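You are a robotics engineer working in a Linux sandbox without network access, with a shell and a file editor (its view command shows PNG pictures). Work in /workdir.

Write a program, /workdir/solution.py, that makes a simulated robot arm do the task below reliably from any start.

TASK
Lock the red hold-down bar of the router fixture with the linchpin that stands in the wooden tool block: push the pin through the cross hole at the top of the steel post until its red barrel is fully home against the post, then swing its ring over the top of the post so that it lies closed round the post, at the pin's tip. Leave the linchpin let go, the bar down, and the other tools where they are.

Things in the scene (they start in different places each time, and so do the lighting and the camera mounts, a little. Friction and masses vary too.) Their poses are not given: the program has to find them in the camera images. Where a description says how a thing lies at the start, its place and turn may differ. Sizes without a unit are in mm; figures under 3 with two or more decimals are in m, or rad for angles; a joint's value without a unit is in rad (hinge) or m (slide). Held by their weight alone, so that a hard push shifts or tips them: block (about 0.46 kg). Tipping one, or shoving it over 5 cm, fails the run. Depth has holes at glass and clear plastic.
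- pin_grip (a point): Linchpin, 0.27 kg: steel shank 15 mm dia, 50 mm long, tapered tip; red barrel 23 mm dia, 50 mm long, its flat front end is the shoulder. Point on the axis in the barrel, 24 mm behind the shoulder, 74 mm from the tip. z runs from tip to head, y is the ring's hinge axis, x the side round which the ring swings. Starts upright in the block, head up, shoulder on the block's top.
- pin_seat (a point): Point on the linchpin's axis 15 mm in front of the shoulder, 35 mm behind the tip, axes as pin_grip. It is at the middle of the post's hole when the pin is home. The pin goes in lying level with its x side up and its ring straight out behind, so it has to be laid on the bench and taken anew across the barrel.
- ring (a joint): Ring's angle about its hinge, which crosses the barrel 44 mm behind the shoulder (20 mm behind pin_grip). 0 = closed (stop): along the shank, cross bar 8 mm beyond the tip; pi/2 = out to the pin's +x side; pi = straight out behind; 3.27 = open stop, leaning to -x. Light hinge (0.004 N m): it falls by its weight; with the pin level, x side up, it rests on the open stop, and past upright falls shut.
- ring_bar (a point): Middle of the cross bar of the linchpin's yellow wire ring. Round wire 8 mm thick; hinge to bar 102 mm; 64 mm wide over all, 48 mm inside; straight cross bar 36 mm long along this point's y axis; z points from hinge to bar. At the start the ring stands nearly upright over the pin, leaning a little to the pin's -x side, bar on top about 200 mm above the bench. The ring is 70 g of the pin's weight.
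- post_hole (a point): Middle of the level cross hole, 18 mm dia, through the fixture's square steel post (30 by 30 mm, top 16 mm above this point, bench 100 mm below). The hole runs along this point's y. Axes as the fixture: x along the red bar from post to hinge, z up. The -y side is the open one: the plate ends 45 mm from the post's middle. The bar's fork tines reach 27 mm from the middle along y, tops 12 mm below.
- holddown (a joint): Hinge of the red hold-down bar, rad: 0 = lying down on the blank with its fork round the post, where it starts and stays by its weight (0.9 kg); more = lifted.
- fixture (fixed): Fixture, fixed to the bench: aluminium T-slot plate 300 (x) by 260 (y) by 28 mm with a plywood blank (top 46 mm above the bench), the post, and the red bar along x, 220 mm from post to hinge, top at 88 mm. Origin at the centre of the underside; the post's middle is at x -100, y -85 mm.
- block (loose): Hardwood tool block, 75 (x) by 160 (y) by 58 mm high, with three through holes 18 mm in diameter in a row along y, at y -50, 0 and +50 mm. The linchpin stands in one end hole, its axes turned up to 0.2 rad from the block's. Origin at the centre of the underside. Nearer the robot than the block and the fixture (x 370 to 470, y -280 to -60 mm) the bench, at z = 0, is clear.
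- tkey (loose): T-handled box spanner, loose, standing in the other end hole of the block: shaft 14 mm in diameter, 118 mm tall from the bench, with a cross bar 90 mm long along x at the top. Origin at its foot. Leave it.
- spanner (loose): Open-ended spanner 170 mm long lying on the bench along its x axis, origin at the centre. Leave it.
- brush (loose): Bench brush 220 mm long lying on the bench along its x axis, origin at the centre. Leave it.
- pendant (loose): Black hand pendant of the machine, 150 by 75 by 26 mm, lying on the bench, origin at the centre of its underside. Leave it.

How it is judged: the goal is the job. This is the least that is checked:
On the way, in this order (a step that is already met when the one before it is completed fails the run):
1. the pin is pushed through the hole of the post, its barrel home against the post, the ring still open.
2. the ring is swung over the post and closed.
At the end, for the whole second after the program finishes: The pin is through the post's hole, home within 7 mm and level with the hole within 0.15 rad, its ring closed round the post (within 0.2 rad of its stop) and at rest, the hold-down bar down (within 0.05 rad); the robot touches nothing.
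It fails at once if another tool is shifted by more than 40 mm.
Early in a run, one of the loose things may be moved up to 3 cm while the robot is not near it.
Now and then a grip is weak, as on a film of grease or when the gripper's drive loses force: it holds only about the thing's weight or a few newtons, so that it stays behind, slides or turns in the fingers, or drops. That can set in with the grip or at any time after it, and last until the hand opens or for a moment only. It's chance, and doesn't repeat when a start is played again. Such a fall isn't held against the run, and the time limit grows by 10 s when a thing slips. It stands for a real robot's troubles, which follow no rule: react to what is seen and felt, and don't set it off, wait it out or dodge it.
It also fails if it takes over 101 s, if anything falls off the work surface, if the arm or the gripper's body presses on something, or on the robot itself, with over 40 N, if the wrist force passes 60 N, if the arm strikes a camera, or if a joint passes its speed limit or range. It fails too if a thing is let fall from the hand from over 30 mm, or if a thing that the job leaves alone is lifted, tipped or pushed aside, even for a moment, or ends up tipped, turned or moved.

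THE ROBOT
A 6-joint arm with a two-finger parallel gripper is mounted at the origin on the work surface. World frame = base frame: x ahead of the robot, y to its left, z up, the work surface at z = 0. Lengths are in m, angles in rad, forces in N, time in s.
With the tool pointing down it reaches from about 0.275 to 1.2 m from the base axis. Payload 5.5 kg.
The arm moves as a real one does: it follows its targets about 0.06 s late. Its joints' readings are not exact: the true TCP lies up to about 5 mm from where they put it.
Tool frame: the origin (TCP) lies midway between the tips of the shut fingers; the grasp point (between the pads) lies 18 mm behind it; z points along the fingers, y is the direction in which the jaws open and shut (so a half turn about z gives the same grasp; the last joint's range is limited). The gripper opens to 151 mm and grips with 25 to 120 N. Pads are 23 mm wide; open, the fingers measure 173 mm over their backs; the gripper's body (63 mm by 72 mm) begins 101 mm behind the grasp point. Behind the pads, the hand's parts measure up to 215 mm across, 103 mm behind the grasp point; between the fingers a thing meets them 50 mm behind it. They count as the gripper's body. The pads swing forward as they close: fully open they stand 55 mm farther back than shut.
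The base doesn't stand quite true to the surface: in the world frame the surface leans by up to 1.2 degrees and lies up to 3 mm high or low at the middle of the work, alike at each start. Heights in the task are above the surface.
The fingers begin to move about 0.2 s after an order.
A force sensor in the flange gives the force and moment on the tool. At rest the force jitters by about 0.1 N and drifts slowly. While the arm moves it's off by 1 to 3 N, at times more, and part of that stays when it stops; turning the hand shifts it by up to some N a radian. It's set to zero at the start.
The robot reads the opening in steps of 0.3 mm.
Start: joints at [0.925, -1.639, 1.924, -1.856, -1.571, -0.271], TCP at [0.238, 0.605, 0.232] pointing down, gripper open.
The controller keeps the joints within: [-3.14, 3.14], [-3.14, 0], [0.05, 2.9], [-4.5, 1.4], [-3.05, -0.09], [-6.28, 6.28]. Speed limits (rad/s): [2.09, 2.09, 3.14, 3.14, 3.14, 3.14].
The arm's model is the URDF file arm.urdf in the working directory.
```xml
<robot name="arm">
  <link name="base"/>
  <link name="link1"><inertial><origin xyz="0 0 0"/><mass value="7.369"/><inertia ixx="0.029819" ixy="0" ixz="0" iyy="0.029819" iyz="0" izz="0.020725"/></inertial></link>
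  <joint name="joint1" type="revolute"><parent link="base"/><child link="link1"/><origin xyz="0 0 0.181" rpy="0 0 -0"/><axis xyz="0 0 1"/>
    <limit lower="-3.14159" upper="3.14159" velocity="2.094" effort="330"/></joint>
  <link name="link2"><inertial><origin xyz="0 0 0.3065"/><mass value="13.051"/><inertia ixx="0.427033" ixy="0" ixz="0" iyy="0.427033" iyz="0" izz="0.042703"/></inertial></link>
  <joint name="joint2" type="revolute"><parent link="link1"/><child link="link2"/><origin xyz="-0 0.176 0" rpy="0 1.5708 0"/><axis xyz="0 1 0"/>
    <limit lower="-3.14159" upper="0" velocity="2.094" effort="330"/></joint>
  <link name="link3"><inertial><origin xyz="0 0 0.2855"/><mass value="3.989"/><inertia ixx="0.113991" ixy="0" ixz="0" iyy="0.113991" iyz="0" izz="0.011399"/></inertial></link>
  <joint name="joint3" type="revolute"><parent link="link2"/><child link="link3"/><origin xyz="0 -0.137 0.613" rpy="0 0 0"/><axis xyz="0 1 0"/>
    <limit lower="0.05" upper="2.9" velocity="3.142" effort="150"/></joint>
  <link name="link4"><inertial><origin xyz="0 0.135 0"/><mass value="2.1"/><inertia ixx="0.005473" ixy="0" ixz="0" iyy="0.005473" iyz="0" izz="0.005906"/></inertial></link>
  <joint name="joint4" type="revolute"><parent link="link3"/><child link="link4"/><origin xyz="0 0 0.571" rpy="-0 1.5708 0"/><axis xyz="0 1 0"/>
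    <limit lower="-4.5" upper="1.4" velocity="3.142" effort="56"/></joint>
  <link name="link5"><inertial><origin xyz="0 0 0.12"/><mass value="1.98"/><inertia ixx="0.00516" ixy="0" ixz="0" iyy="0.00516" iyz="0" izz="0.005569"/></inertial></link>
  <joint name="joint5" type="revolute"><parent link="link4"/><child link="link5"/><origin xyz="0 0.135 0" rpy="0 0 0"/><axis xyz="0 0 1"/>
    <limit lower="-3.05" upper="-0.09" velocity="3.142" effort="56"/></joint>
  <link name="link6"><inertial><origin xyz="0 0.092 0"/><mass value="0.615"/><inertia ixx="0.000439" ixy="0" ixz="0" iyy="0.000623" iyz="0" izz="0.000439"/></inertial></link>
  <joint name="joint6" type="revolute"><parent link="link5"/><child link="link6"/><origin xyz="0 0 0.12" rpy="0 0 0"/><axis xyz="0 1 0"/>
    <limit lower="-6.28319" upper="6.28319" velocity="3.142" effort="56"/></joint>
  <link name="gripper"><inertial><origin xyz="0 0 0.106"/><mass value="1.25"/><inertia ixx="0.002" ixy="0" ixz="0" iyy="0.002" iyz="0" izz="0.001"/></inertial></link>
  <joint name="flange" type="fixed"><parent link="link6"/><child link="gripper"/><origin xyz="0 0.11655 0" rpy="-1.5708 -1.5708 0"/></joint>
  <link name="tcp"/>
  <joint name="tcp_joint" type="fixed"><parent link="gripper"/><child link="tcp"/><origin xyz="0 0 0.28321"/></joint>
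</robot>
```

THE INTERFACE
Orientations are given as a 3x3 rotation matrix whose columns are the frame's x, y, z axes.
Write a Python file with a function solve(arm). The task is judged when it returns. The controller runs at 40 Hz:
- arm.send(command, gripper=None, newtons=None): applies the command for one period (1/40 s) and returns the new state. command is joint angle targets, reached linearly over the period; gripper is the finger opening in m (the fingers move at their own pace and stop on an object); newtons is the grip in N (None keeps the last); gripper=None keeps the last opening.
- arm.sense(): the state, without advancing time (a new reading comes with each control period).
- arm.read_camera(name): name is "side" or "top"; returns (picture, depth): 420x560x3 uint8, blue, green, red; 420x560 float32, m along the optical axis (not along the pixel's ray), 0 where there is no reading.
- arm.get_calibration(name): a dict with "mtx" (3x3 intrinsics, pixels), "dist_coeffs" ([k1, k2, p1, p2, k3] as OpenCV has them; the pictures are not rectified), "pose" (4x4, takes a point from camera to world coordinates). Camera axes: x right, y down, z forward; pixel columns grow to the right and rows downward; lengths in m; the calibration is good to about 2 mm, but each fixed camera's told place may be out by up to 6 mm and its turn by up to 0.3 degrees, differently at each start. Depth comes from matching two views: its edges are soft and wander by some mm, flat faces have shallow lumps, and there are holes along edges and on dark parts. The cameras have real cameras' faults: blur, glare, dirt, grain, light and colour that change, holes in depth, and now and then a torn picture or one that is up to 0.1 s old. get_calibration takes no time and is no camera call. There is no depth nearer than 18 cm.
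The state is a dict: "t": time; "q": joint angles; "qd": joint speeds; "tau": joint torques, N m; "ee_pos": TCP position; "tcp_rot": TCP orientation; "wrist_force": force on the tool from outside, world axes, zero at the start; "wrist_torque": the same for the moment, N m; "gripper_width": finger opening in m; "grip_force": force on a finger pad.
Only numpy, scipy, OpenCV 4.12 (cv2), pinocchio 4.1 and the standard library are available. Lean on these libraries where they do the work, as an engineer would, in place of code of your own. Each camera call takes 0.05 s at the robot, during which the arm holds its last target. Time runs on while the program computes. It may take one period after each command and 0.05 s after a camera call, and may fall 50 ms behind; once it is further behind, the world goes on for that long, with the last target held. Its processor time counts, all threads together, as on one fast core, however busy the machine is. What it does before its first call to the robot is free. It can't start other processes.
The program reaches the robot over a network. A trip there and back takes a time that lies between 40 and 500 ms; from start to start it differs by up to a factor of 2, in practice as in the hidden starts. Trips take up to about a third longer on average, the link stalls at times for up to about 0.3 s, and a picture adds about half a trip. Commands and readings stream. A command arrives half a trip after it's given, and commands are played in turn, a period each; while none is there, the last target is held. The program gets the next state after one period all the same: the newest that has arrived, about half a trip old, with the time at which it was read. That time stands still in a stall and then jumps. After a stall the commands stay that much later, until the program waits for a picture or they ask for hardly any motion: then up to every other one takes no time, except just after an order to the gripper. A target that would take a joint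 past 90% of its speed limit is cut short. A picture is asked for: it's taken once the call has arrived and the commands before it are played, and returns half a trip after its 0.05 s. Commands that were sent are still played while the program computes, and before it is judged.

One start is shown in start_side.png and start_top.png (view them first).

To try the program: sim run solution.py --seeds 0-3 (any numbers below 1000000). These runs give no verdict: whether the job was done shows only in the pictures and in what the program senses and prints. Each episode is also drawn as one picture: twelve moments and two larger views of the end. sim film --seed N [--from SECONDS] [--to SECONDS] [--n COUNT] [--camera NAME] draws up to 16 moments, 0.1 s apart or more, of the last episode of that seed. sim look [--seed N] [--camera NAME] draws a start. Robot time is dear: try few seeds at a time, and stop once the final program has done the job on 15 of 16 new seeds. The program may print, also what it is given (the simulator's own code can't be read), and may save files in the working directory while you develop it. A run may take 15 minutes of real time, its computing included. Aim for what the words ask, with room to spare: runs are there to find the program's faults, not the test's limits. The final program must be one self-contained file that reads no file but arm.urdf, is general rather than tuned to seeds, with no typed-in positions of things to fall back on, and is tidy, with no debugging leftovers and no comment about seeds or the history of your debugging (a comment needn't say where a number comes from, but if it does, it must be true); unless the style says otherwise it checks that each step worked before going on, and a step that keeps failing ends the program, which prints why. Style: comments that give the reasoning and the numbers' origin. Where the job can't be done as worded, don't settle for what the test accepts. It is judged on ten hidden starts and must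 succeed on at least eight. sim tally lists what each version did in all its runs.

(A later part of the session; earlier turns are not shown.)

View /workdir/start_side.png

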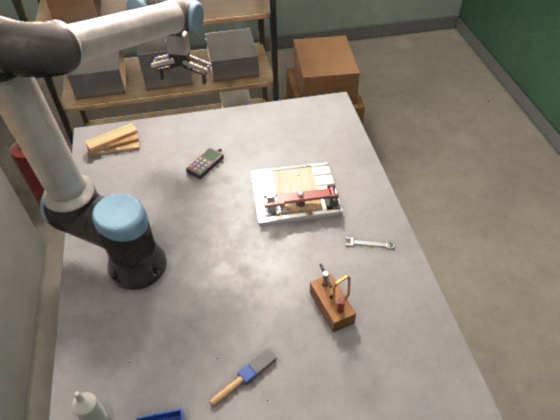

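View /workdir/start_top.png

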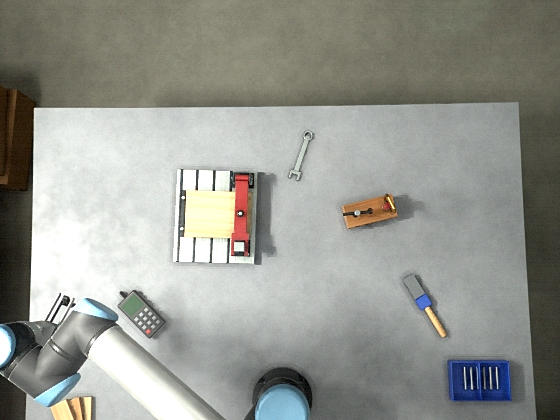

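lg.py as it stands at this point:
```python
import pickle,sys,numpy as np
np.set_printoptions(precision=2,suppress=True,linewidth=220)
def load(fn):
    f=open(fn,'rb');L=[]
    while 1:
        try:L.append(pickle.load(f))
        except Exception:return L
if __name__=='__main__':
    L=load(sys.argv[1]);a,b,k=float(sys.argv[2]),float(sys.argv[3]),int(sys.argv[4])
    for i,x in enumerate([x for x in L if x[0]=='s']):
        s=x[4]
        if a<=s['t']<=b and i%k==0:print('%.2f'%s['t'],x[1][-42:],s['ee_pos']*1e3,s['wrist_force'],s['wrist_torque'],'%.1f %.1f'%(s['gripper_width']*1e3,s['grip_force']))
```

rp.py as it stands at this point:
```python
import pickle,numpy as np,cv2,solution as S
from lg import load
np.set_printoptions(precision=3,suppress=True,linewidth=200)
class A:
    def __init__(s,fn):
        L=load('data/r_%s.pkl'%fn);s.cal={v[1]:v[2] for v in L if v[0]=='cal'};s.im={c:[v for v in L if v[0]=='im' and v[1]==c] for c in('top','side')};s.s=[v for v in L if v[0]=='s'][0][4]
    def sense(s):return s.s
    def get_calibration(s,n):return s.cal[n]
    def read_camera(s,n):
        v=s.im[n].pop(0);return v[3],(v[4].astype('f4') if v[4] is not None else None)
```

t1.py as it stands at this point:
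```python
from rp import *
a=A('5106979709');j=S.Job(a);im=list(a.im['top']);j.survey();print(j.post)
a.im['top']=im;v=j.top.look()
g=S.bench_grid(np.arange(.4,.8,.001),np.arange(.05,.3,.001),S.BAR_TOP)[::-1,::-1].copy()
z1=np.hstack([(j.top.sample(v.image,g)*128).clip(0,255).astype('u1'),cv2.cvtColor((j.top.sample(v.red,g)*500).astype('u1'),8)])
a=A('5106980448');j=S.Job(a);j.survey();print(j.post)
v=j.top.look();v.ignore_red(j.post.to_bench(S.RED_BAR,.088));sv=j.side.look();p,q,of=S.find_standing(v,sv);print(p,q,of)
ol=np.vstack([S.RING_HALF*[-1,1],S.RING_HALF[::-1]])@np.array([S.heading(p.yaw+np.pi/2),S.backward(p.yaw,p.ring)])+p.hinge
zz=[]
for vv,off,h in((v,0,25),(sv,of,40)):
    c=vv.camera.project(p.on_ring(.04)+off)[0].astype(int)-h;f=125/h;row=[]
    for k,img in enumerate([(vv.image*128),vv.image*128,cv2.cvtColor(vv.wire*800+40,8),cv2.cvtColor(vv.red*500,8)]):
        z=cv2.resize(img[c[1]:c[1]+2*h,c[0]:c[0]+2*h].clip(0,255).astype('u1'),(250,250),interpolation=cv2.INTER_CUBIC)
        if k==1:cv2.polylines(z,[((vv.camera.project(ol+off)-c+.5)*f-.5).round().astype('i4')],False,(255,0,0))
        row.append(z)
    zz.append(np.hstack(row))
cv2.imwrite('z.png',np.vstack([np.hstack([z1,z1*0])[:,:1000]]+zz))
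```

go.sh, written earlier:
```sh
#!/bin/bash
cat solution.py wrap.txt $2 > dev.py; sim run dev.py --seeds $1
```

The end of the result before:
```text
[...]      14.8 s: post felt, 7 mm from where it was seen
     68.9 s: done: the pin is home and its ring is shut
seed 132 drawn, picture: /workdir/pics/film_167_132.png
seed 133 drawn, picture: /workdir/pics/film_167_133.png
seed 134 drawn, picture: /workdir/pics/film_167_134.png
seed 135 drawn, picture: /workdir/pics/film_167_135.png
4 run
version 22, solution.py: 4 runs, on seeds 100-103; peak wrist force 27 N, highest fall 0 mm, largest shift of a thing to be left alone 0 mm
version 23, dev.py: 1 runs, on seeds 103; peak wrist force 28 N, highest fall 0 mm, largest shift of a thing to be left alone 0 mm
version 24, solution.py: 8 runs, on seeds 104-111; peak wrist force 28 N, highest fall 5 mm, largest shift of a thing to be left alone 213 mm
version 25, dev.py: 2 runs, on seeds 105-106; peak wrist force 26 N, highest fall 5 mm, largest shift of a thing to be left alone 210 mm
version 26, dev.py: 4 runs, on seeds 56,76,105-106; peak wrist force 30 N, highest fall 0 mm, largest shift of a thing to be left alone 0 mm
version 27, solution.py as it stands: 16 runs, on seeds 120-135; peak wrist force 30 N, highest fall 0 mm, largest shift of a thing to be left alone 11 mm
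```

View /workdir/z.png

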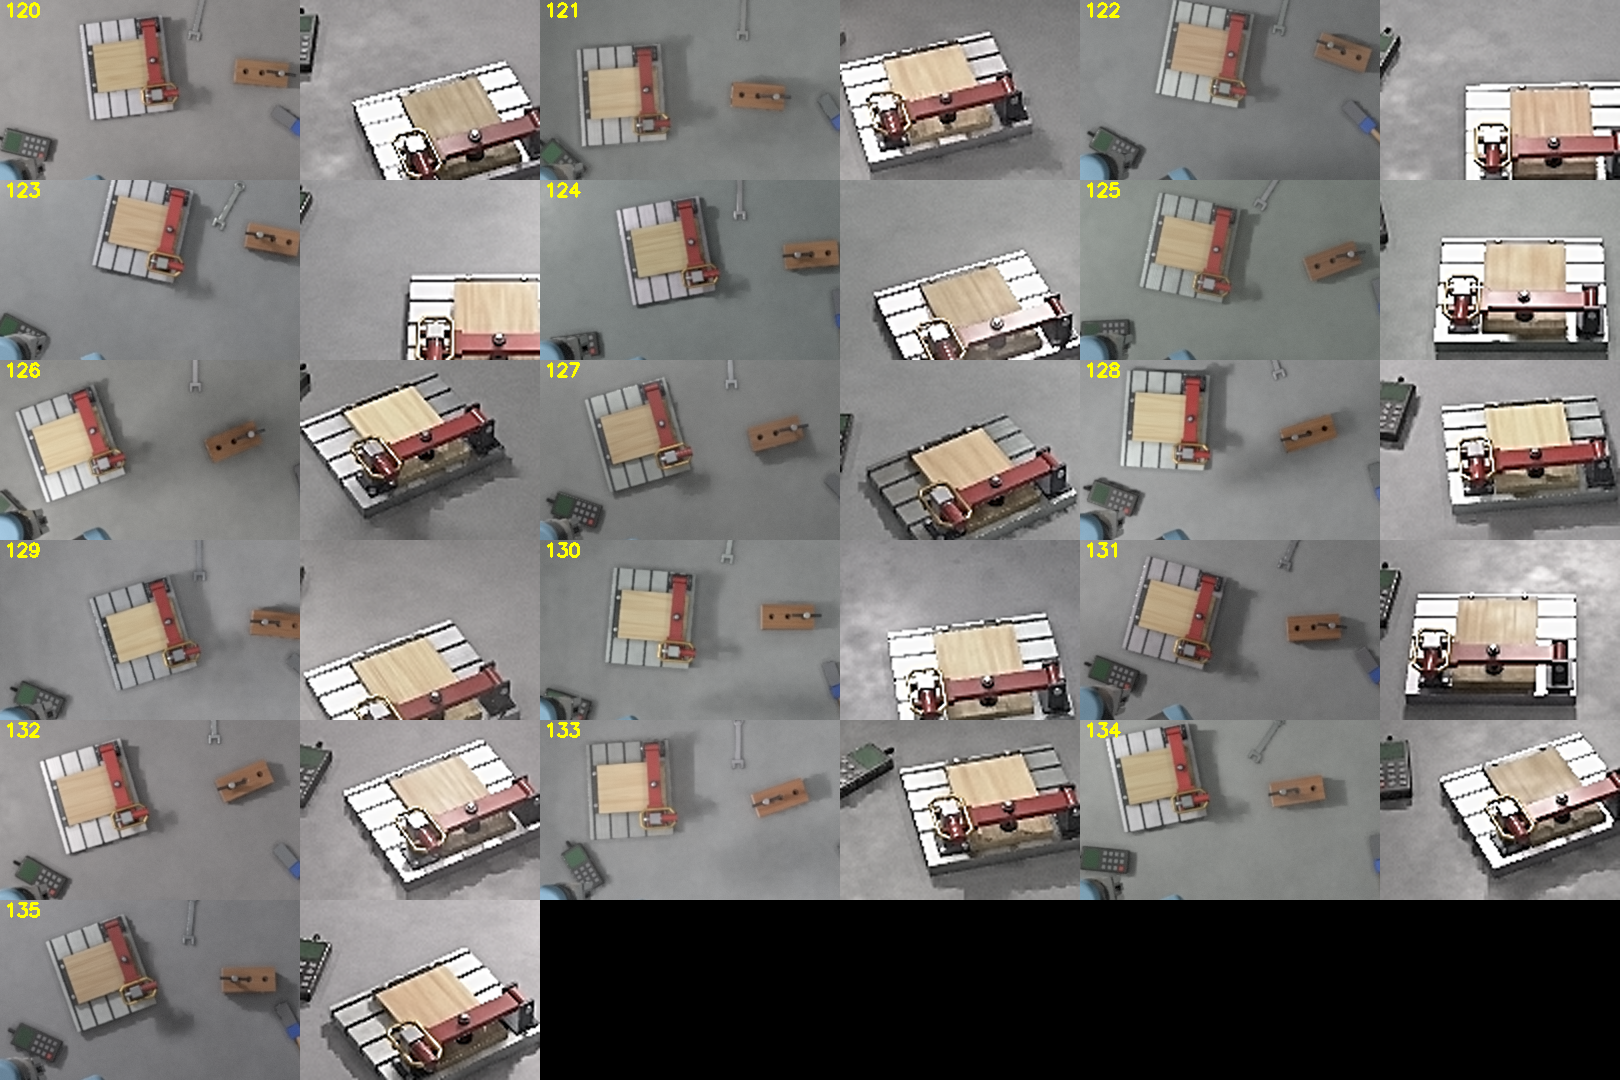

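```bash
cd /workdir && sim tally --help 2>&1 | head; for s in $(seq 120 135); do sim film --seed $s --from 14 --to 64 --n 2 --camera top | grep -o '/workdir.*png'; done > fl.txt; python3 - <<'E'
import cv2,numpy as np
T=[]
for f in open('/workdir/fl.txt').read().split():
    im=cv2.imread(f);print(f,im.shape)
    break
E
```

```text
usage: sim tally [-h] [program]

positional arguments:
  program

options:
  -h, --help  show this help message and exit
/workdir/pics/part_8_120.png (450, 1200, 3)
```

```bash
cd /workdir && python3 - <<'E'
import cv2,numpy as np
T=[]
for s,f in zip(range(120,136),open('/workdir/fl.txt').read().split()):
    im=cv2.imread(f);a,b=im[:,:600],im[:,600:]
    d=cv2.absdiff(a,b)[90:400,100:520];z=np.clip(d.astype(int)*4+a[90:400,100:520]//4,0,255).astype('u1')
    cv2.putText(z,str(s),(4,16),0,.6,(0,255,255),2);T.append(z)
cv2.imwrite('z.png',np.vstack([np.hstack(T[i:i+4]) for i in range(0,16,4)]))
E
```

View /workdir/z.png

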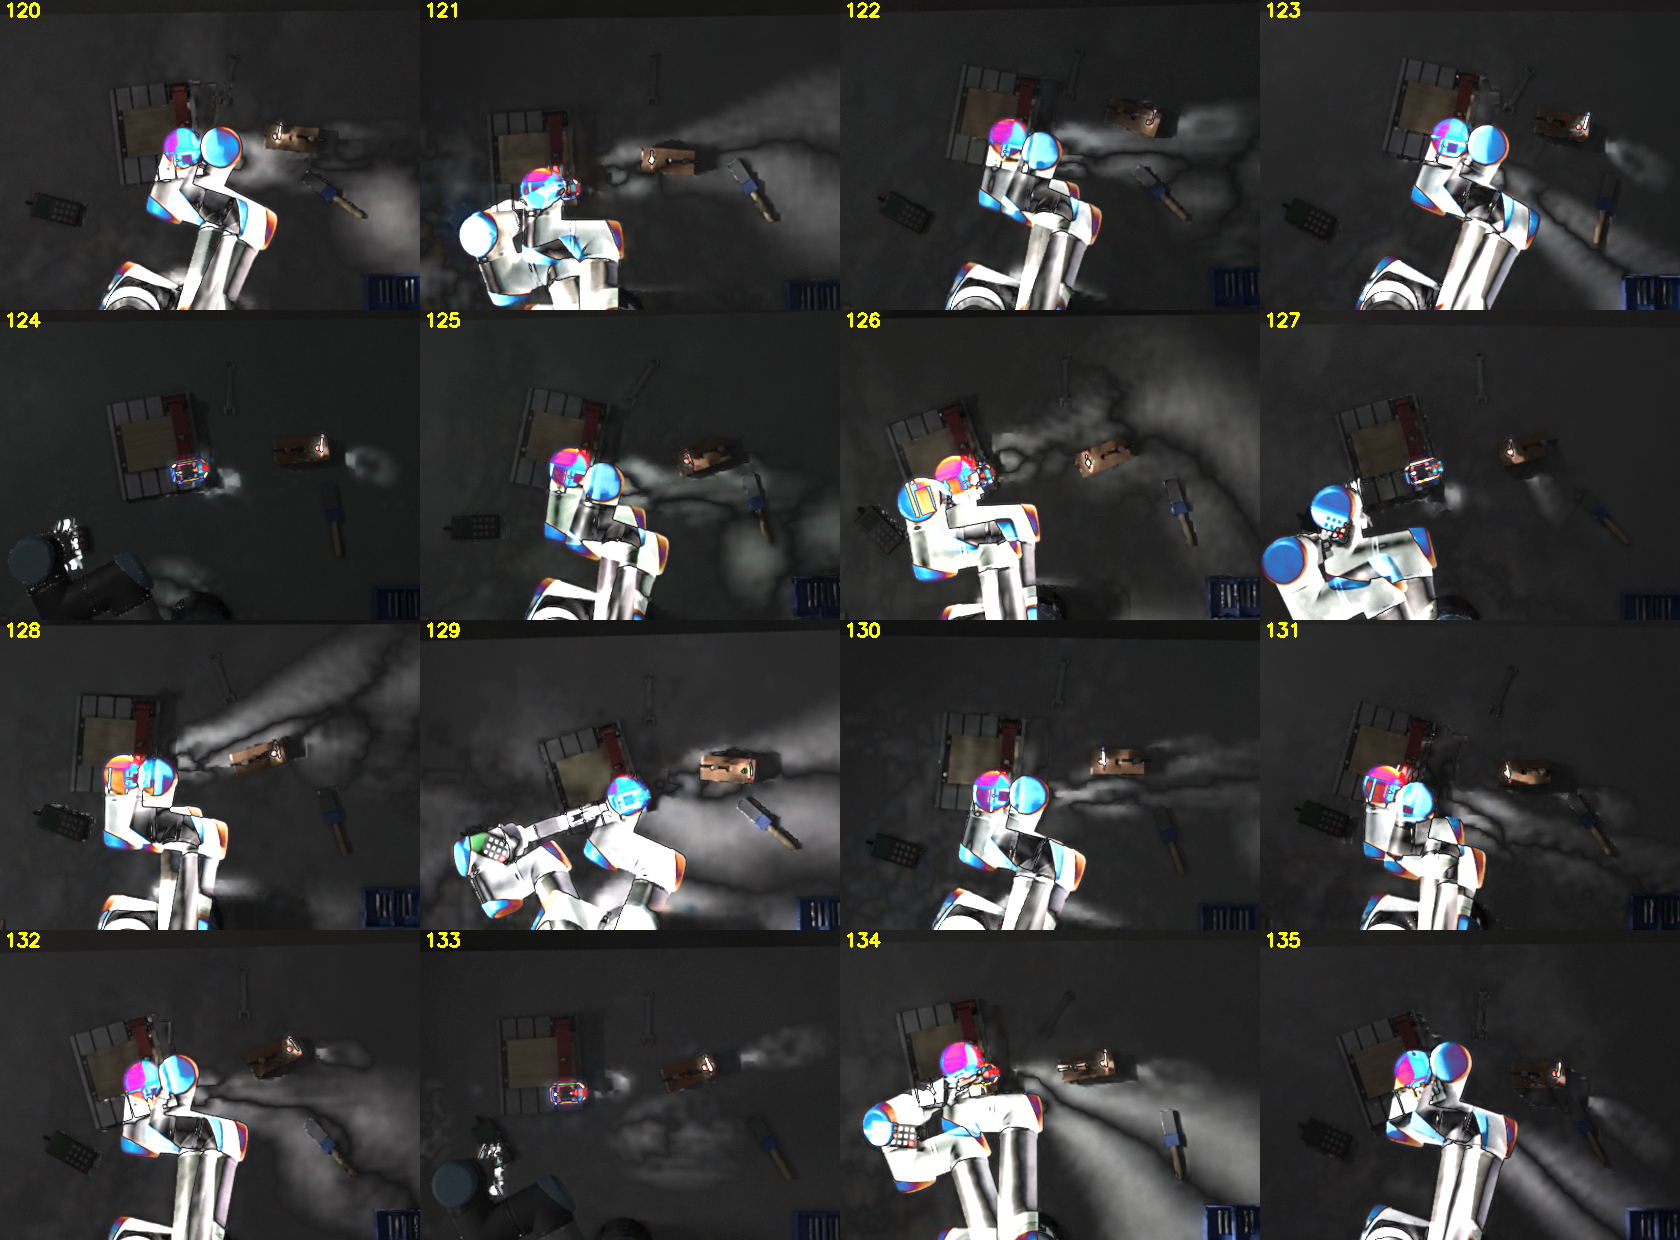

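```bash
cd /workdir && python3 - <<'E'
import cv2,numpy as np
T=[]
C=[(293,138),(668,160),(1135,117),(1562,123),(302,450),(708,458),(1103,457),(1528,448),(257,758),(727,768),(1118,762),(1527,772),(273,1058),(688,1070),(1085,1067),(1538,1073)]
for k,(s,f) in enumerate(zip(range(120,136),open('/workdir/fl.txt').read().split())):
    im=cv2.imread(f);x,y=C[k][0]-420*(k%4)+100,C[k][1]-310*(k//4)+90
    a,b=[cv2.resize(im[y-28:y+28,x-42+o:x+42+o],None,fx=2.5,fy=2.5,interpolation=cv2.INTER_CUBIC) for o in(0,600)]
    m=np.dstack([b[...,2],b[...,2],a[...,2]])
    z=np.hstack([a,b,m]);cv2.putText(z,str(s),(4,16),0,.6,(0,255,255),2);T.append(z)
cv2.imwrite('z.png',np.vstack([np.hstack(T[i:i+2]) for i in range(0,16,2)]))
E
```

View /workdir/z.png

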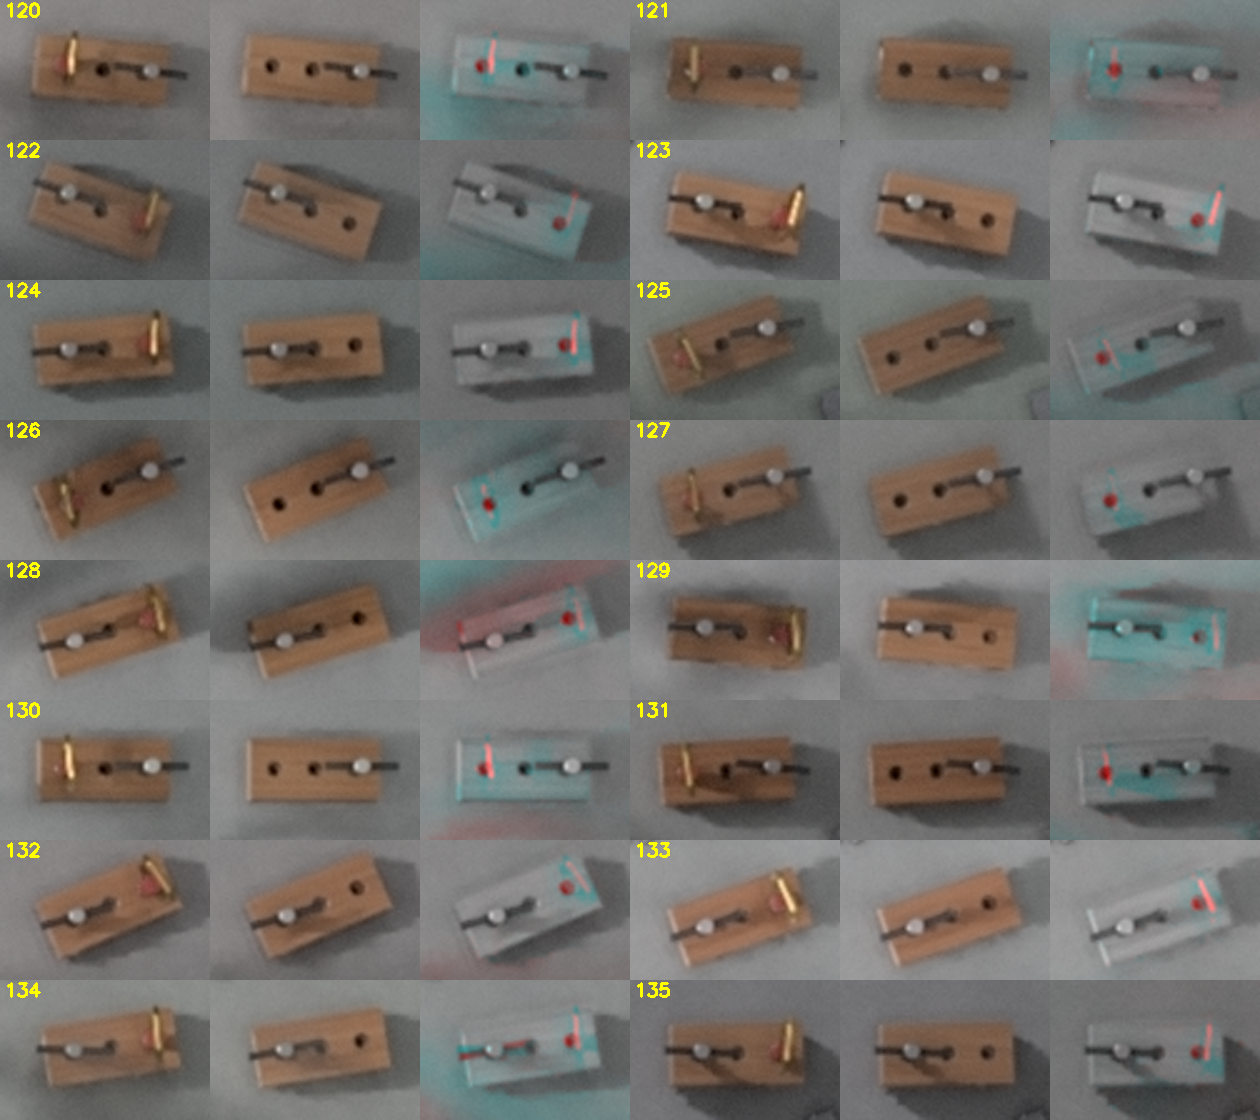

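```bash
cd /workdir && sim film --seed 134 --from 21.6 --to 25.2 --n 16 --camera side; ./go.sh 134 dbg.txt | tee o.txt; f=$(grep -o 'data/r_[0-9]*.pkl' o.txt); python3 lg.py $f 21 26.5 3; sim tally | tail -2
```

```text
picture: /workdir/pics/part_24_134.png
seed 134: ran (99.58 s, 1.92 s of it while the program computed)
  peaks (forces smoothed over 0.04 s; joint_speed as a share of its limit): {'wrist_N': 24.11, 'joint_speed': 0.74}
  printed:
    LOG data/r_6127490810.pkl
     15.4 s: post felt, 9 mm from where it was seen
    seated (-0.0013503420948982239, 2.6226161057727335, array([0.051, 0.016]))
    Pin(hinge=array([ 0.547, -0.208,  0.102]), yaw=1.5517071580066926, rise=1.5707963267948966, ring=1.505840327380051)
     28.1 s: pin laid on the bench
    seated (0.00185223388671875, 2.7518491993324754, array([0.002, 0.02 ]))
    Pin(hinge=array([ 0.375, -0.187,  0.011]), yaw=1.4447033790467445, rise=0.0, ring=-0.07)
     47.6 s: the pin lay x side down; looking again
    seated (0.013636959075927733, 1.5363135308017388, array([-0.012,  0.017]))
    Pin(hinge=array([ 0.368, -0.12 ,  0.011]), yaw=1.5607768974345007, rise=0.0, ring=-0.07)
     65.0 s: pin turned over
    seated (-0.004352650165557861, 2.612989009417772, array([-0.007,  0.002]))
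    Pin(hinge=array([ 0.37 , -0.085,  0.011]), yaw=-1.5194079819469803, rise=0.0, ring=-0.07)
     88.7 s: pin home
     96.5 s: ring swung over
    seated (0.0008323974609375, 3.214145143824168, array([0.937, 0.714]))
     98.2 s: done: the pin is home and its ring is shut
seed 134 drawn, picture: /workdir/pics/film_168_134.png
1 run
21.01 advance/draw_and_lay/move/follow/step [ 548.97 -198.92  229.2 ] [0.81 2.05 2.01] [ 1.6  -0.05  0.04] 94.0 0.0
21.08 advance/draw_and_lay/move/follow/step [ 548.59 -204.4   209.84] [1.69 1.51 3.55] [ 1.65 -0.04  0.02] 94.0 0.0
21.16 advance/draw_and_lay/move/follow/step [ 548.15 -209.82  190.63] [1.62 1.19 1.82] [ 1.69 -0.04  0.01] 94.0 0.0
21.23 advance/draw_and_lay/move/follow/step [ 547.72 -214.43  174.15] [2.38 0.69 0.58] [ 1.71 -0.06  0.01] 94.0 0.0
21.32 solve/run/advance/draw_and_lay/settle [ 547.37 -217.99  161.46] [0.72 0.94 0.82] [ 1.72 -0.06  0.03] 94.0 0.0
21.38 solve/run/advance/draw_and_lay/settle [ 547.3  -219.38  156.79] [0.87 0.78 0.5 ] [ 1.7  -0.06  0.01] 94.0 0.0
21.46 solve/run/advance/draw_and_lay/settle [ 547.35 -220.06  154.66] [1.51 0.97 1.16] [ 1.66 -0.06  0.02] 94.0 0.0
21.54 solve/run/advance/draw_and_lay/grip [ 547.61 -220.14  154.84] [1.06 1.19 1.86] [ 1.63 -0.06  0.02] 94.0 0.0
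21.61 solve/run/advance/draw_and_lay/grip [ 547.72 -220.13  154.99] [1.42 1.39 1.75] [ 1.65 -0.07  0.03] 94.0 0.0
21.68 solve/run/advance/draw_and_lay/grip [ 547.74 -220.13  155.05] [1.5  1.36 1.78] [ 1.64 -0.05  0.02] 94.0 0.0
21.76 solve/run/advance/draw_and_lay/grip [ 547.74 -220.12  155.08] [1.24 1.24 1.88] [ 1.66 -0.06  0.02] 94.0 0.0
21.83 solve/run/advance/draw_and_lay/grip [ 547.74 -220.11  155.06] [1.13 1.19 1.63] [ 1.66 -0.06  0.03] 93.4 0.0
21.91 solve/run/advance/draw_and_lay/grip [ 547.75 -220.12  155.06] [1.4  1.17 1.53] [ 1.65 -0.06  0.03] 82.4 0.0
21.98 solve/run/advance/draw_and_lay/grip [ 547.74 -220.12  155.08] [1.22 1.33 1.2 ] [ 1.65 -0.07  0.03] 70.5 0.0
22.06 solve/run/advance/draw_and_lay/grip [ 548.02 -220.31  155.51] [1.47 1.49 5.33] [ 1.13 -0.12  0.07] 61.8 42.0
22.13 solve/run/advance/draw_and_lay/grip [ 548.04 -220.29  155.5 ] [0.81 2.09 5.28] [ 1.14 -0.04  0.03] 61.8 42.0
22.21 solve/run/advance/draw_and_lay/grip [ 548.03 -220.27  155.5 ] [1.46 1.99 5.26] [ 1.13 -0.04  0.05] 61.8 42.0
22.28 dvance/draw_and_lay/carry_ring/follow/step [ 548.03 -220.27  155.5 ] [1.02 1.89 5.16] [ 1.14 -0.04  0.04] 61.8 42.0
22.36 dvance/draw_and_lay/carry_ring/follow/step [ 548.03 -220.27  155.5 ] [1.1  2.05 5.32] [ 1.14 -0.04  0.02] 61.8 42.0
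22.43 dvance/draw_and_lay/carry_ring/follow/step [ 547.92 -220.19  155.72] [ 1.78  0.78 -0.8 ] [ 2.05 -0.24  0.12] 61.8 42.8
22.51 dvance/draw_and_lay/carry_ring/follow/step [ 547.31 -219.79  158.26] [ 1.    0.86 -3.33] [ 2.5  -0.03 -0.02] 61.8 43.1
22.58 solve/run/advance/draw_and_lay/settle [ 547.43 -219.76  164.52] [ 2.69  0.99 -0.83] [ 2.2  -0.06  0.03] 61.8 43.1
22.67 solve/run/advance/draw_and_lay/settle [ 547.88 -219.91  169.5 ] [ 1.49  1.31 -0.45] [ 2.07 -0.1   0.06] 61.8 43.1
22.73 dvance/draw_and_lay/carry_ring/follow/step [ 547.85 -219.89  170.06] [ 1.68  0.85 -1.91] [ 2.24 -0.07  0.03] 61.8 43.1
22.81 dvance/draw_and_lay/carry_ring/follow/step [ 547.66 -219.81  169.83] [ 2.21  0.8  -2.04] [ 2.29 -0.07  0.02] 61.8 43.1
22.88 dvance/draw_and_lay/carry_ring/follow/step [ 547.6  -219.8   169.72] [ 1.87  1.01 -2.02] [ 2.27 -0.06  0.03] 61.8 43.1
22.97 dvance/draw_and_lay/carry_ring/follow/step [ 547.48 -219.75  170.13] [ 2.11  0.56 -2.71] [ 2.36 -0.07  0.03] 61.8 43.1
23.03 dvance/draw_and_lay/carry_ring/follow/step [ 547.37 -219.68  172.49] [ 1.32  1.42 -3.6 ] [ 2.44 -0.08  0.02] 61.8 43.1
23.12 dvance/draw_and_lay/carry_ring/follow/step [ 547.29 -219.56  179.97] [ 2.22  1.43 -4.27] [ 2.45 -0.08  0.02] 61.8 43.1
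23.18 dvance/draw_and_lay/carry_ring/follow/step [ 547.36 -219.46  189.84] [ 1.02  2.   -2.32] [ 2.42 -0.09  0.01] 61.8 43.1
23.27 dvance/draw_and_lay/carry_ring/follow/step [ 547.56 -219.33  206.  ] [ 1.89  1.81 -3.3 ] [ 2.34 -0.08  0.03] 61.8 43.1
23.34 dvance/draw_and_lay/carry_ring/follow/step [ 547.84 -219.24  222.48] [ 0.48  0.44 -1.77] [ 2.26 -0.07  0.03] 61.8 43.1
23.41 dvance/draw_and_lay/carry_ring/follow/step [ 548.06 -219.13  236.9 ] [ 3.12  1.18 -0.85] [ 2.19 -0.08  0.03] 61.8 43.1
23.49 dvance/draw_and_lay/carry_ring/follow/step [ 548.29 -219.04  252.46] [ 1.98  0.95 -0.75] [ 2.11 -0.07  0.04] 61.8 43.1
23.56 dvance/draw_and_lay/carry_ring/follow/step [ 548.44 -218.97  261.65] [ 1.75  1.63 -0.77] [ 2.09 -0.08  0.04] 61.8 43.1
23.64 dvance/draw_and_lay/carry_ring/follow/step [ 548.5  -218.92  268.19] [ 1.56  1.39 -0.77] [ 2.12 -0.07  0.03] 61.8 43.1
23.71 dvance/draw_and_lay/carry_ring/follow/step [ 548.46 -218.88  269.94] [ 1.92  0.93 -1.09] [ 2.18 -0.07  0.03] 61.8 43.1
23.78 dvance/draw_and_lay/carry_ring/follow/step [ 548.17 -218.8   269.87] [ 2.56  1.22 -1.5 ] [ 2.25 -0.17  0.1 ] 61.8 43.1
23.87 dvance/draw_and_lay/carry_ring/follow/step [ 546.   -217.86  268.74] [ 3.61  0.99 -0.93] [ 2.17 -0.33  0.18] 61.8 43.1
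23.94 dvance/draw_and_lay/carry_ring/follow/step [ 540.14 -215.41  266.18] [ 3.15  2.01 -1.15] [ 2.08 -0.41  0.21] 61.8 43.1
24.01 dvance/draw_and_lay/carry_ring/follow/step [ 530.71 -211.55  262.17] [ 3.82  0.17 -1.64] [ 1.99 -0.45  0.23] 61.8 43.1
24.08 dvance/draw_and_lay/carry_ring/follow/step [ 515.43 -205.32  255.82] [ 3.68  0.17 -0.56] [ 1.8  -0.4   0.19] 61.8 43.1
24.16 dvance/draw_and_lay/carry_ring/follow/step [ 495.84 -197.3   247.57] [4.55 0.1  0.1 ] [ 1.57 -0.28  0.12] 61.8 43.1
24.24 dvance/draw_and_lay/carry_ring/follow/step [ 470.75 -186.91  236.74] [ 3.32  0.14 -1.19] [ 1.24 -0.11  0.05] 61.8 43.1
24.32 dvance/draw_and_lay/carry_ring/follow/step [ 447.11 -176.96  226.28] [ 3.13  0.49 -0.85] [0.97 0.03 0.01] 61.8 43.1
24.38 dvance/draw_and_lay/carry_ring/follow/step [ 429.33 -169.38  218.23] [ 2.13 -0.05 -1.98] [0.75 0.18 0.01] 61.8 43.1
24.46 dvance/draw_and_lay/carry_ring/follow/step [ 406.67 -159.54  207.72] [-0.    0.45 -2.39] [0.47 0.32 0.  ] 61.8 43.1
24.53 dvance/draw_and_lay/carry_ring/follow/step [ 390.52 -152.42  200.09] [ 0.07  0.03 -3.53] [0.26 0.38 0.01] 61.8 43.1
24.61 dvance/draw_and_lay/carry_ring/follow/step [ 379.34 -147.46  194.79] [-0.29  0.26 -3.48] [0.09 0.37 0.04] 61.8 43.1
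24.68 dvance/draw_and_lay/carry_ring/follow/step [ 373.08 -144.65  191.71] [ 0.15 -0.49 -2.57] [0.01 0.33 0.02] 61.8 43.1
24.76 dvance/draw_and_lay/carry_ring/follow/step [ 370.91 -143.66  190.66] [ 1.67  0.16 -3.43] [-0.03  0.15  0.03] 61.8 43.1
24.84 dvance/draw_and_lay/carry_ring/follow/step [ 370.78 -143.64  190.43] [ 2.09  0.86 -2.52] [ 0.06 -0.03  0.03] 61.8 43.1
24.92 dvance/draw_and_lay/carry_ring/follow/step [ 370.9  -144.44  188.71] [ 1.61  2.7  -1.91] [ 0.17 -0.01  0.03] 61.8 43.1
24.98 dvance/draw_and_lay/carry_ring/follow/step [ 371.02 -146.6   184.3 ] [ 2.31  2.84 -0.94] [ 0.18 -0.04  0.03] 61.8 43.1
25.07 dvance/draw_and_lay/carry_ring/follow/step [ 371.04 -151.37  174.21] [ 1.3   3.51 -0.14] [-0.05 -0.03  0.03] 61.8 43.1
25.13 dvance/draw_and_lay/carry_ring/follow/step [ 370.97 -156.6   163.03] [ 1.92  3.1  -1.7 ] [-0.32 -0.01  0.03] 61.8 43.1
25.21 dvance/draw_and_lay/carry_ring/follow/step [ 370.85 -163.3   148.45] [ 3.39  1.44 -1.48] [-0.75  0.    0.03] 61.8 43.1
25.29 dvance/draw_and_lay/carry_ring/follow/step [ 370.64 -170.64  131.97] [ 0.53 -2.83  9.56] [-1.64  0.24  0.11] 61.8 44.5
25.36 dvance/draw_and_lay/carry_ring/follow/step [ 370.78 -176.16  120.84] [ 0.72 -0.3   7.26] [0.16 0.98 0.34] 61.8 40.7
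25.43 dvance/draw_and_lay/carry_ring/follow/step [ 370.55 -180.29  110.71] [ 0.66 -1.15  4.78] [-0.17  0.72  0.31] 61.5 41.1
25.51 dvance/draw_and_lay/carry_ring/follow/step [ 370.42 -182.61  104.63] [ 0.41 -0.09  4.04] [-0.28  0.6   0.3 ] 61.2 41.2
25.59 dvance/draw_and_lay/carry_ring/follow/step [ 370.45 -183.55  102.33] [0.47 0.57 5.65] [-0.04  0.48  0.26] 60.9 41.2
25.67 dvance/draw_and_lay/carry_ring/follow/step [ 370.53 -183.61  102.24] [0.24 1.15 5.98] [0.04 0.62 0.31] 60.9 41.3
25.73 dvance/draw_and_lay/carry_ring/follow/step [ 370.56 -183.71  101.91] [0.13 1.96 6.62] [0.2  0.58 0.29] 60.9 41.3
25.82 dvance/draw_and_lay/carry_ring/follow/step [ 370.65 -184.51  100.42] [0.59 1.48 6.5 ] [0.17 0.52 0.29] 60.9 41.2
25.88 dvance/draw_and_lay/carry_ring/follow/step [ 370.65 -185.73   97.91] [-0.44  2.67  6.07] [0.14 0.62 0.33] 60.9 41.2
25.97 dvance/draw_and_lay/carry_ring/follow/step [ 370.66 -188.07   92.99] [-0.01  1.18  6.39] [0.04 0.46 0.27] 60.6 41.3
26.03 dvance/draw_and_lay/carry_ring/follow/step [ 370.63 -190.53   87.63] [0.3  2.09 5.59] [-0.13  0.4   0.27] 60.3 41.3
26.12 dvance/draw_and_lay/carry_ring/follow/step [ 370.61 -194.25   79.47] [1.01 2.04 4.54] [-0.41  0.17  0.19] 60.0 41.0
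26.18 dvance/draw_and_lay/carry_ring/follow/step [ 370.61 -197.54   72.02] [0.59 0.02 3.15] [-0.91  0.05  0.13] 59.7 41.1
26.27 dvance/draw_and_lay/carry_ring/follow/step [ 370.48 -201.66   61.92] [ 2.37  3.37 -4.62] [-2.4   0.    0.04] 59.5 43.1
26.34 dvance/draw_and_lay/carry_ring/follow/step [ 370.31 -205.12   52.67] [ 0.91  0.89 -2.88] [-2.5  -0.04  0.01] 59.5 43.1
26.41 dvance/draw_and_lay/carry_ring/follow/step [ 370.24 -208.07   44.85] [ 1.37  1.87 -3.27] [-2.7  -0.02  0.01] 59.5 43.1
26.48 dvance/draw_and_lay/carry_ring/follow/step [ 370.16 -210.97   36.82] [ 0.99  1.09 -3.15] [-2.91 -0.04 -0.  ] 59.5 43.1
version 27, solution.py as it stands: 16 runs, on seeds 120-135; peak wrist force 30 N, highest fall 0 mm, largest shift of a thing to be left alone 11 mm
version 28, dev.py: 1 runs, on seeds 134; peak wrist force 24 N, highest fall 4 mm, largest shift of a thing to be left alone 12 mm
```

```bash
cd /workdir && sim film --seed 134 --from 0 --to 30 --n 16 --camera top > o2.txt; cat o2.txt; cat > t1.py <<'E'
from rp import *
a=A('6127490810');j=S.Job(a);raw={c:list(a.im[c]) for c in a.im};j.survey();print(j.side.doubt)
print([round(v[2],1) for v in raw['top']],[round(v[2],1) for v in raw['side']])
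zz=[]
for k in (0,3):
  a.im={c:raw[c][k:] for c in raw}
  v=j.look_for_pin(j.top);sv=j.look_for_pin(j.side);p,q,of=S.find_standing(v,sv);print(p,q,of)
  ol=np.vstack([S.RING_HALF*[-1,1],S.RING_HALF[::-1]])@np.array([S.heading(p.yaw+np.pi/2),S.backward(p.yaw,p.ring)])+p.hinge
  row=[]
  for vv,off,h in((v,0,35),(sv,of,45)):
    c=vv.camera.project(np.array([.55,-.2,.13]))[0].astype(int)-h;f=125/h
    for k,img in enumerate([(vv.image*128),vv.image*128,cv2.cvtColor(vv.wire*800+40,8)]):
        z=cv2.resize(img[c[1]:c[1]+2*h,c[0]:c[0]+2*h].clip(0,255).astype('u1'),(250,250),interpolation=cv2.INTER_CUBIC)
        if k==1:cv2.polylines(z,[((vv.camera.project(ol+off)-c+.5)*f-.5).round().astype('i4')],False,(255,0,0))
        row.append(z)
  zz.append(np.hstack(row))
im=cv2.imread(open('o2.txt').read().split()[-1]);print(im.shape)
h,w=im.shape[0]//4,im.shape[1]//4
T=[cv2.resize(im[r*h+int(h*.4):r*h+int(h*.6),c*w+int(w*.5):c*w+int(w*.72)],(187,128),interpolation=cv2.INTER_CUBIC) for r in range(4) for c in range(4)]
F=np.vstack([np.hstack(T[:8]),np.hstack(T[8:])])
cv2.imwrite('z.png',np.vstack([np.vstack(zz)[:,:1496],F]))
E
python3 t1.py
```

View /workdir/z.png

```text
picture: /workdir/pics/part_25_134.png
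0.007
[0.2, 0.4, 0.7, 17.1, 17.4, 17.6, 31.3, 31.6, 31.8, 50.4, 50.7, 50.9, 66.3, 66.5, 66.8, 97.7, 97.9, 98.2] [0.9, 1.2, 1.4, 18.0, 18.2, 18.5, 32.1, 32.4, 32.6, 42.4, 42.6, 42.9, 67.1, 67.4, 67.6, 74.3, 74.6, 74.8]
Pin(hinge=array([ 0.547, -0.233,  0.102]), yaw=np.float64(-1.4505230906711484), rise=1.5707963267948966, ring=np.float64(1.4722485034681247)) 0.5746328509177436 [-0.006 -0.001 -0.002]
Pin(hinge=array([ 0.548, -0.233,  0.102]), yaw=np.float64(-1.4912020906010426), rise=1.5707963267948966, ring=np.float64(1.4796281827313187)) 0.5418394935623365 [-0.007 -0.    -0.002]
(900, 1200, 3)
```

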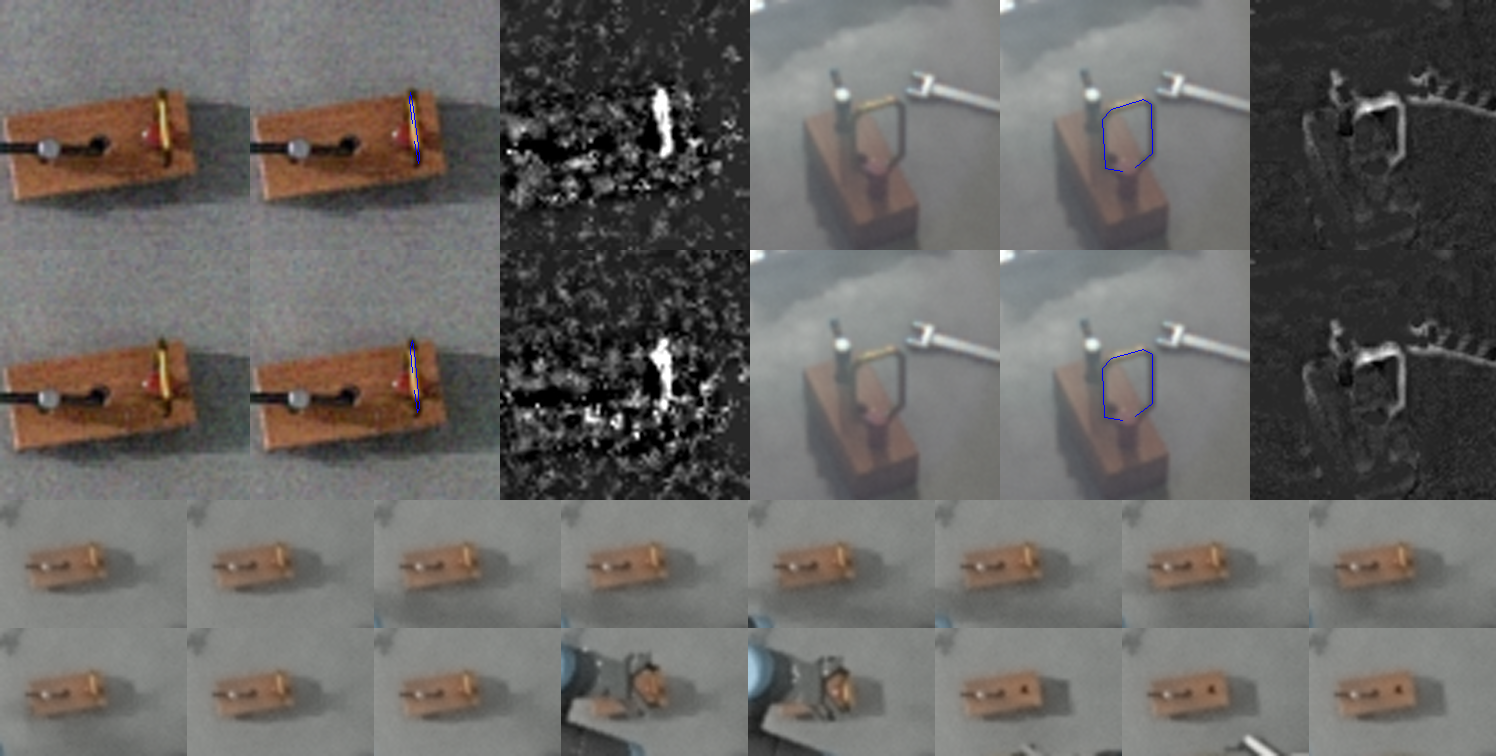

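```bash
cd /workdir && sim film --seed 134 --from 21.5 --to 24.5 --n 16 --camera side > o2.txt; python3 - <<'E'
import cv2,numpy as np
T=[]
for f in (open('/workdir/o2.txt').read().split()[-1],'/workdir/pics/part_24_134.png'):
    im=cv2.imread(f);h,w=im.shape[0]//4,im.shape[1]//4
    T+=[cv2.resize(im[r*h+int(h*.47):r*h+int(h*.77),c*w+int(w*.44):c*w+int(w*.62)],(200,250),interpolation=cv2.INTER_CUBIC) for r in range(4) for c in range(4)]
cv2.imwrite('z.png',np.vstack([np.hstack(T[i:i+8]) for i in range(0,32,8)]))
E
```

View /workdir/z.png

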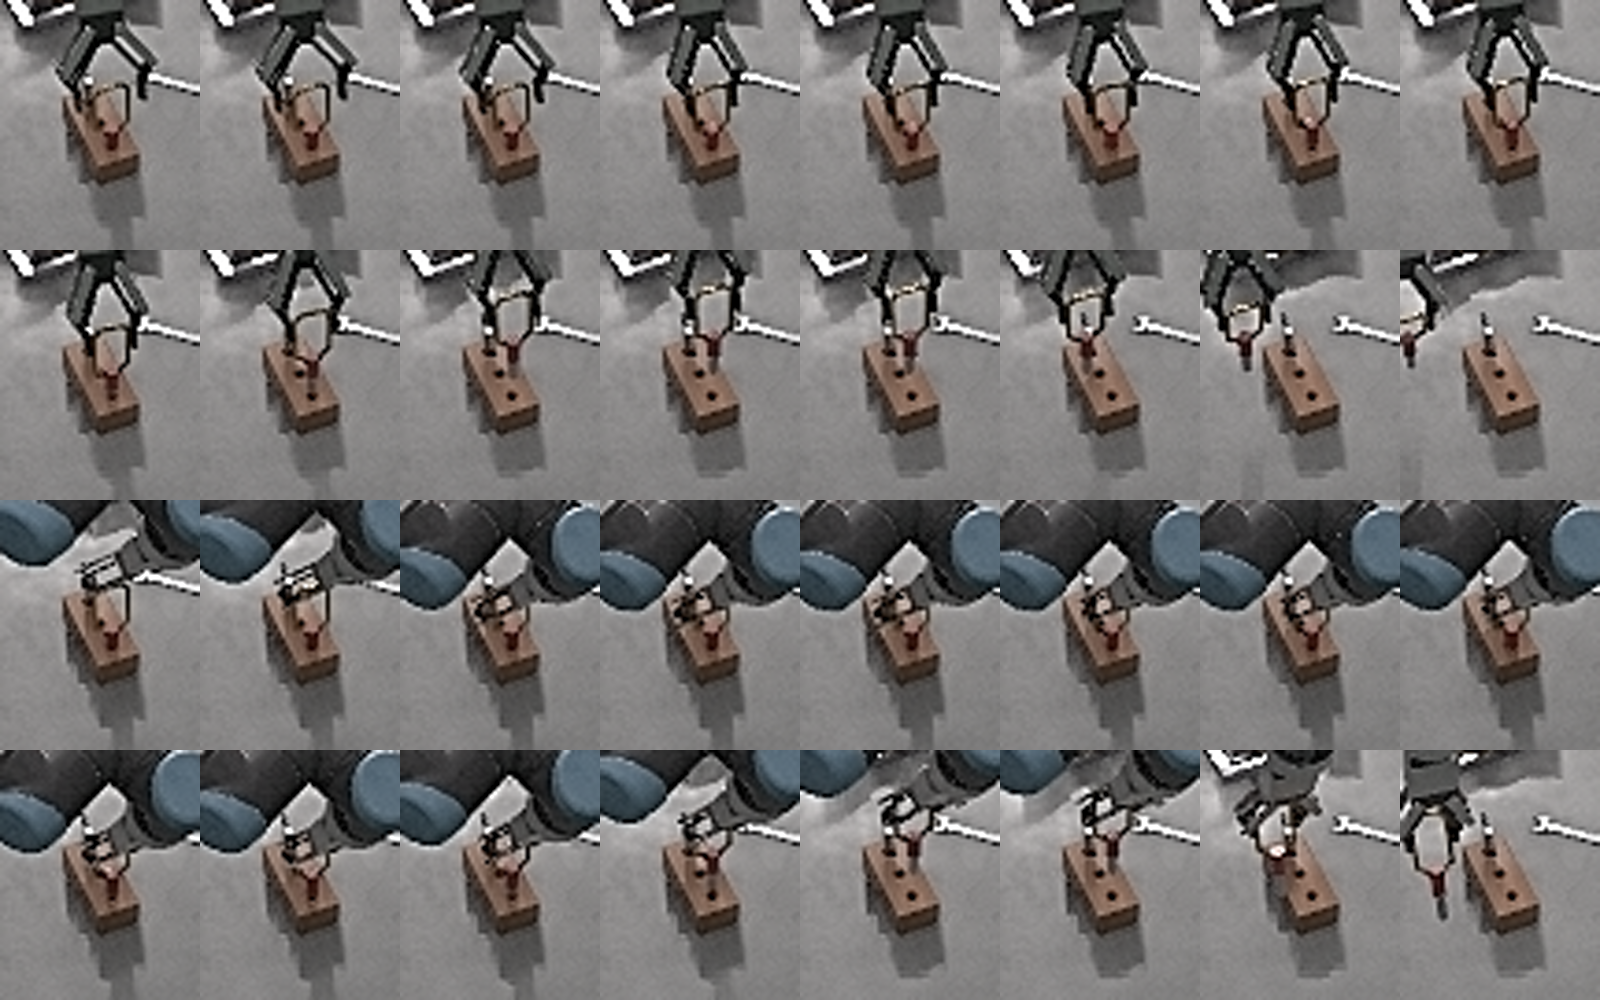

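```bash
cd /workdir && cat > t5.py <<'E'
from rp import *
a=A('6127490810');j=S.Job(a);raw={c:list(a.im[c]) for c in a.im};j.survey()
rng=np.random.default_rng(0);of=S.fit_standing
def fs(t,s,n):
    r=of(t,s,n);print('   cand',n[:2],'->',r[0].hinge[:2]-sh[:2],'%.2f %.2f q%.3f'%(r[0].yaw,S.UPRIGHT-r[0].ring,r[1]),r[2]*1e3);return r
S.fit_standing=fs
tp,sp=j.top.pos.copy(),j.side.pos.copy()
for k in (0,3,3,3,3,3):
  sh=np.r_[rng.normal(0,.005,2),0];j.top.pos=tp+sh;j.side.pos=sp+sh+rng.normal(0,.001,3)
  a.im={c:raw[c][k:] for c in raw}
  v=j.look_for_pin(j.top);sv=j.look_for_pin(j.side);print(k);S.find_standing(v,sv)
T=[np.median([v[3] for v in raw['top'][k:k+3]],0).astype('u1') for k in (0,3,6,9,15)]
cv2.imwrite('z.png',np.vstack([np.hstack([np.dstack([T[k][...,1],T[k][...,1],T[k-1][...,1]]) for k in r]) for r in((1,2),(3,4))]))
E
python3 t5.py
```

View /workdir/z.png

```text
0
   cand [ 0.543 -0.223] -> [ 0.547 -0.233] -1.46 0.10 q0.576 [-6.127 -1.626 -2.753]
   cand [ 0.546 -0.221] -> [ 0.547 -0.233] -1.45 0.10 q0.575 [-5.972 -1.578 -2.677]
3
   cand [ 0.551 -0.216] -> [ 0.547 -0.217] 1.56 0.07 q0.459 [-3.682 -2.624 -3.123]
   cand [ 0.548 -0.215] -> [ 0.547 -0.217] 1.56 0.06 q0.458 [-3.493 -2.628 -3.087]
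3
   cand [ 0.546 -0.222] -> [ 0.547 -0.232] -1.49 0.09 q0.535 [-7.944 -0.798 -2.401]
   cand [ 0.539 -0.221] -> [ 0.545 -0.231] -1.62 0.06 q0.506 [-7.603 -0.187 -1.784]
3
   cand [ 0.545 -0.225] -> [ 0.548 -0.233] -1.49 0.09 q0.545 [-7.097  0.091 -1.428]
   cand [ 0.541 -0.222] -> [ 0.548 -0.233] -1.50 0.09 q0.542 [-7.05   0.135 -1.378]
3
   cand [ 0.548 -0.216] -> [ 0.547 -0.216] 1.56 0.07 q0.457 [-4.791 -0.889 -1.811]
   cand [ 0.544 -0.212] -> [ 0.548 -0.215] 1.60 0.08 q0.451 [-6.103 -0.699 -1.921]
3
   cand [ 0.549 -0.226] -> [ 0.547 -0.216] 1.56 0.07 q0.459 [-5.119 -1.651 -2.561]
   cand [ 0.545 -0.224] -> [ 0.547 -0.216] 1.55 0.07 q0.454 [-5.77  -1.611 -2.664]
```

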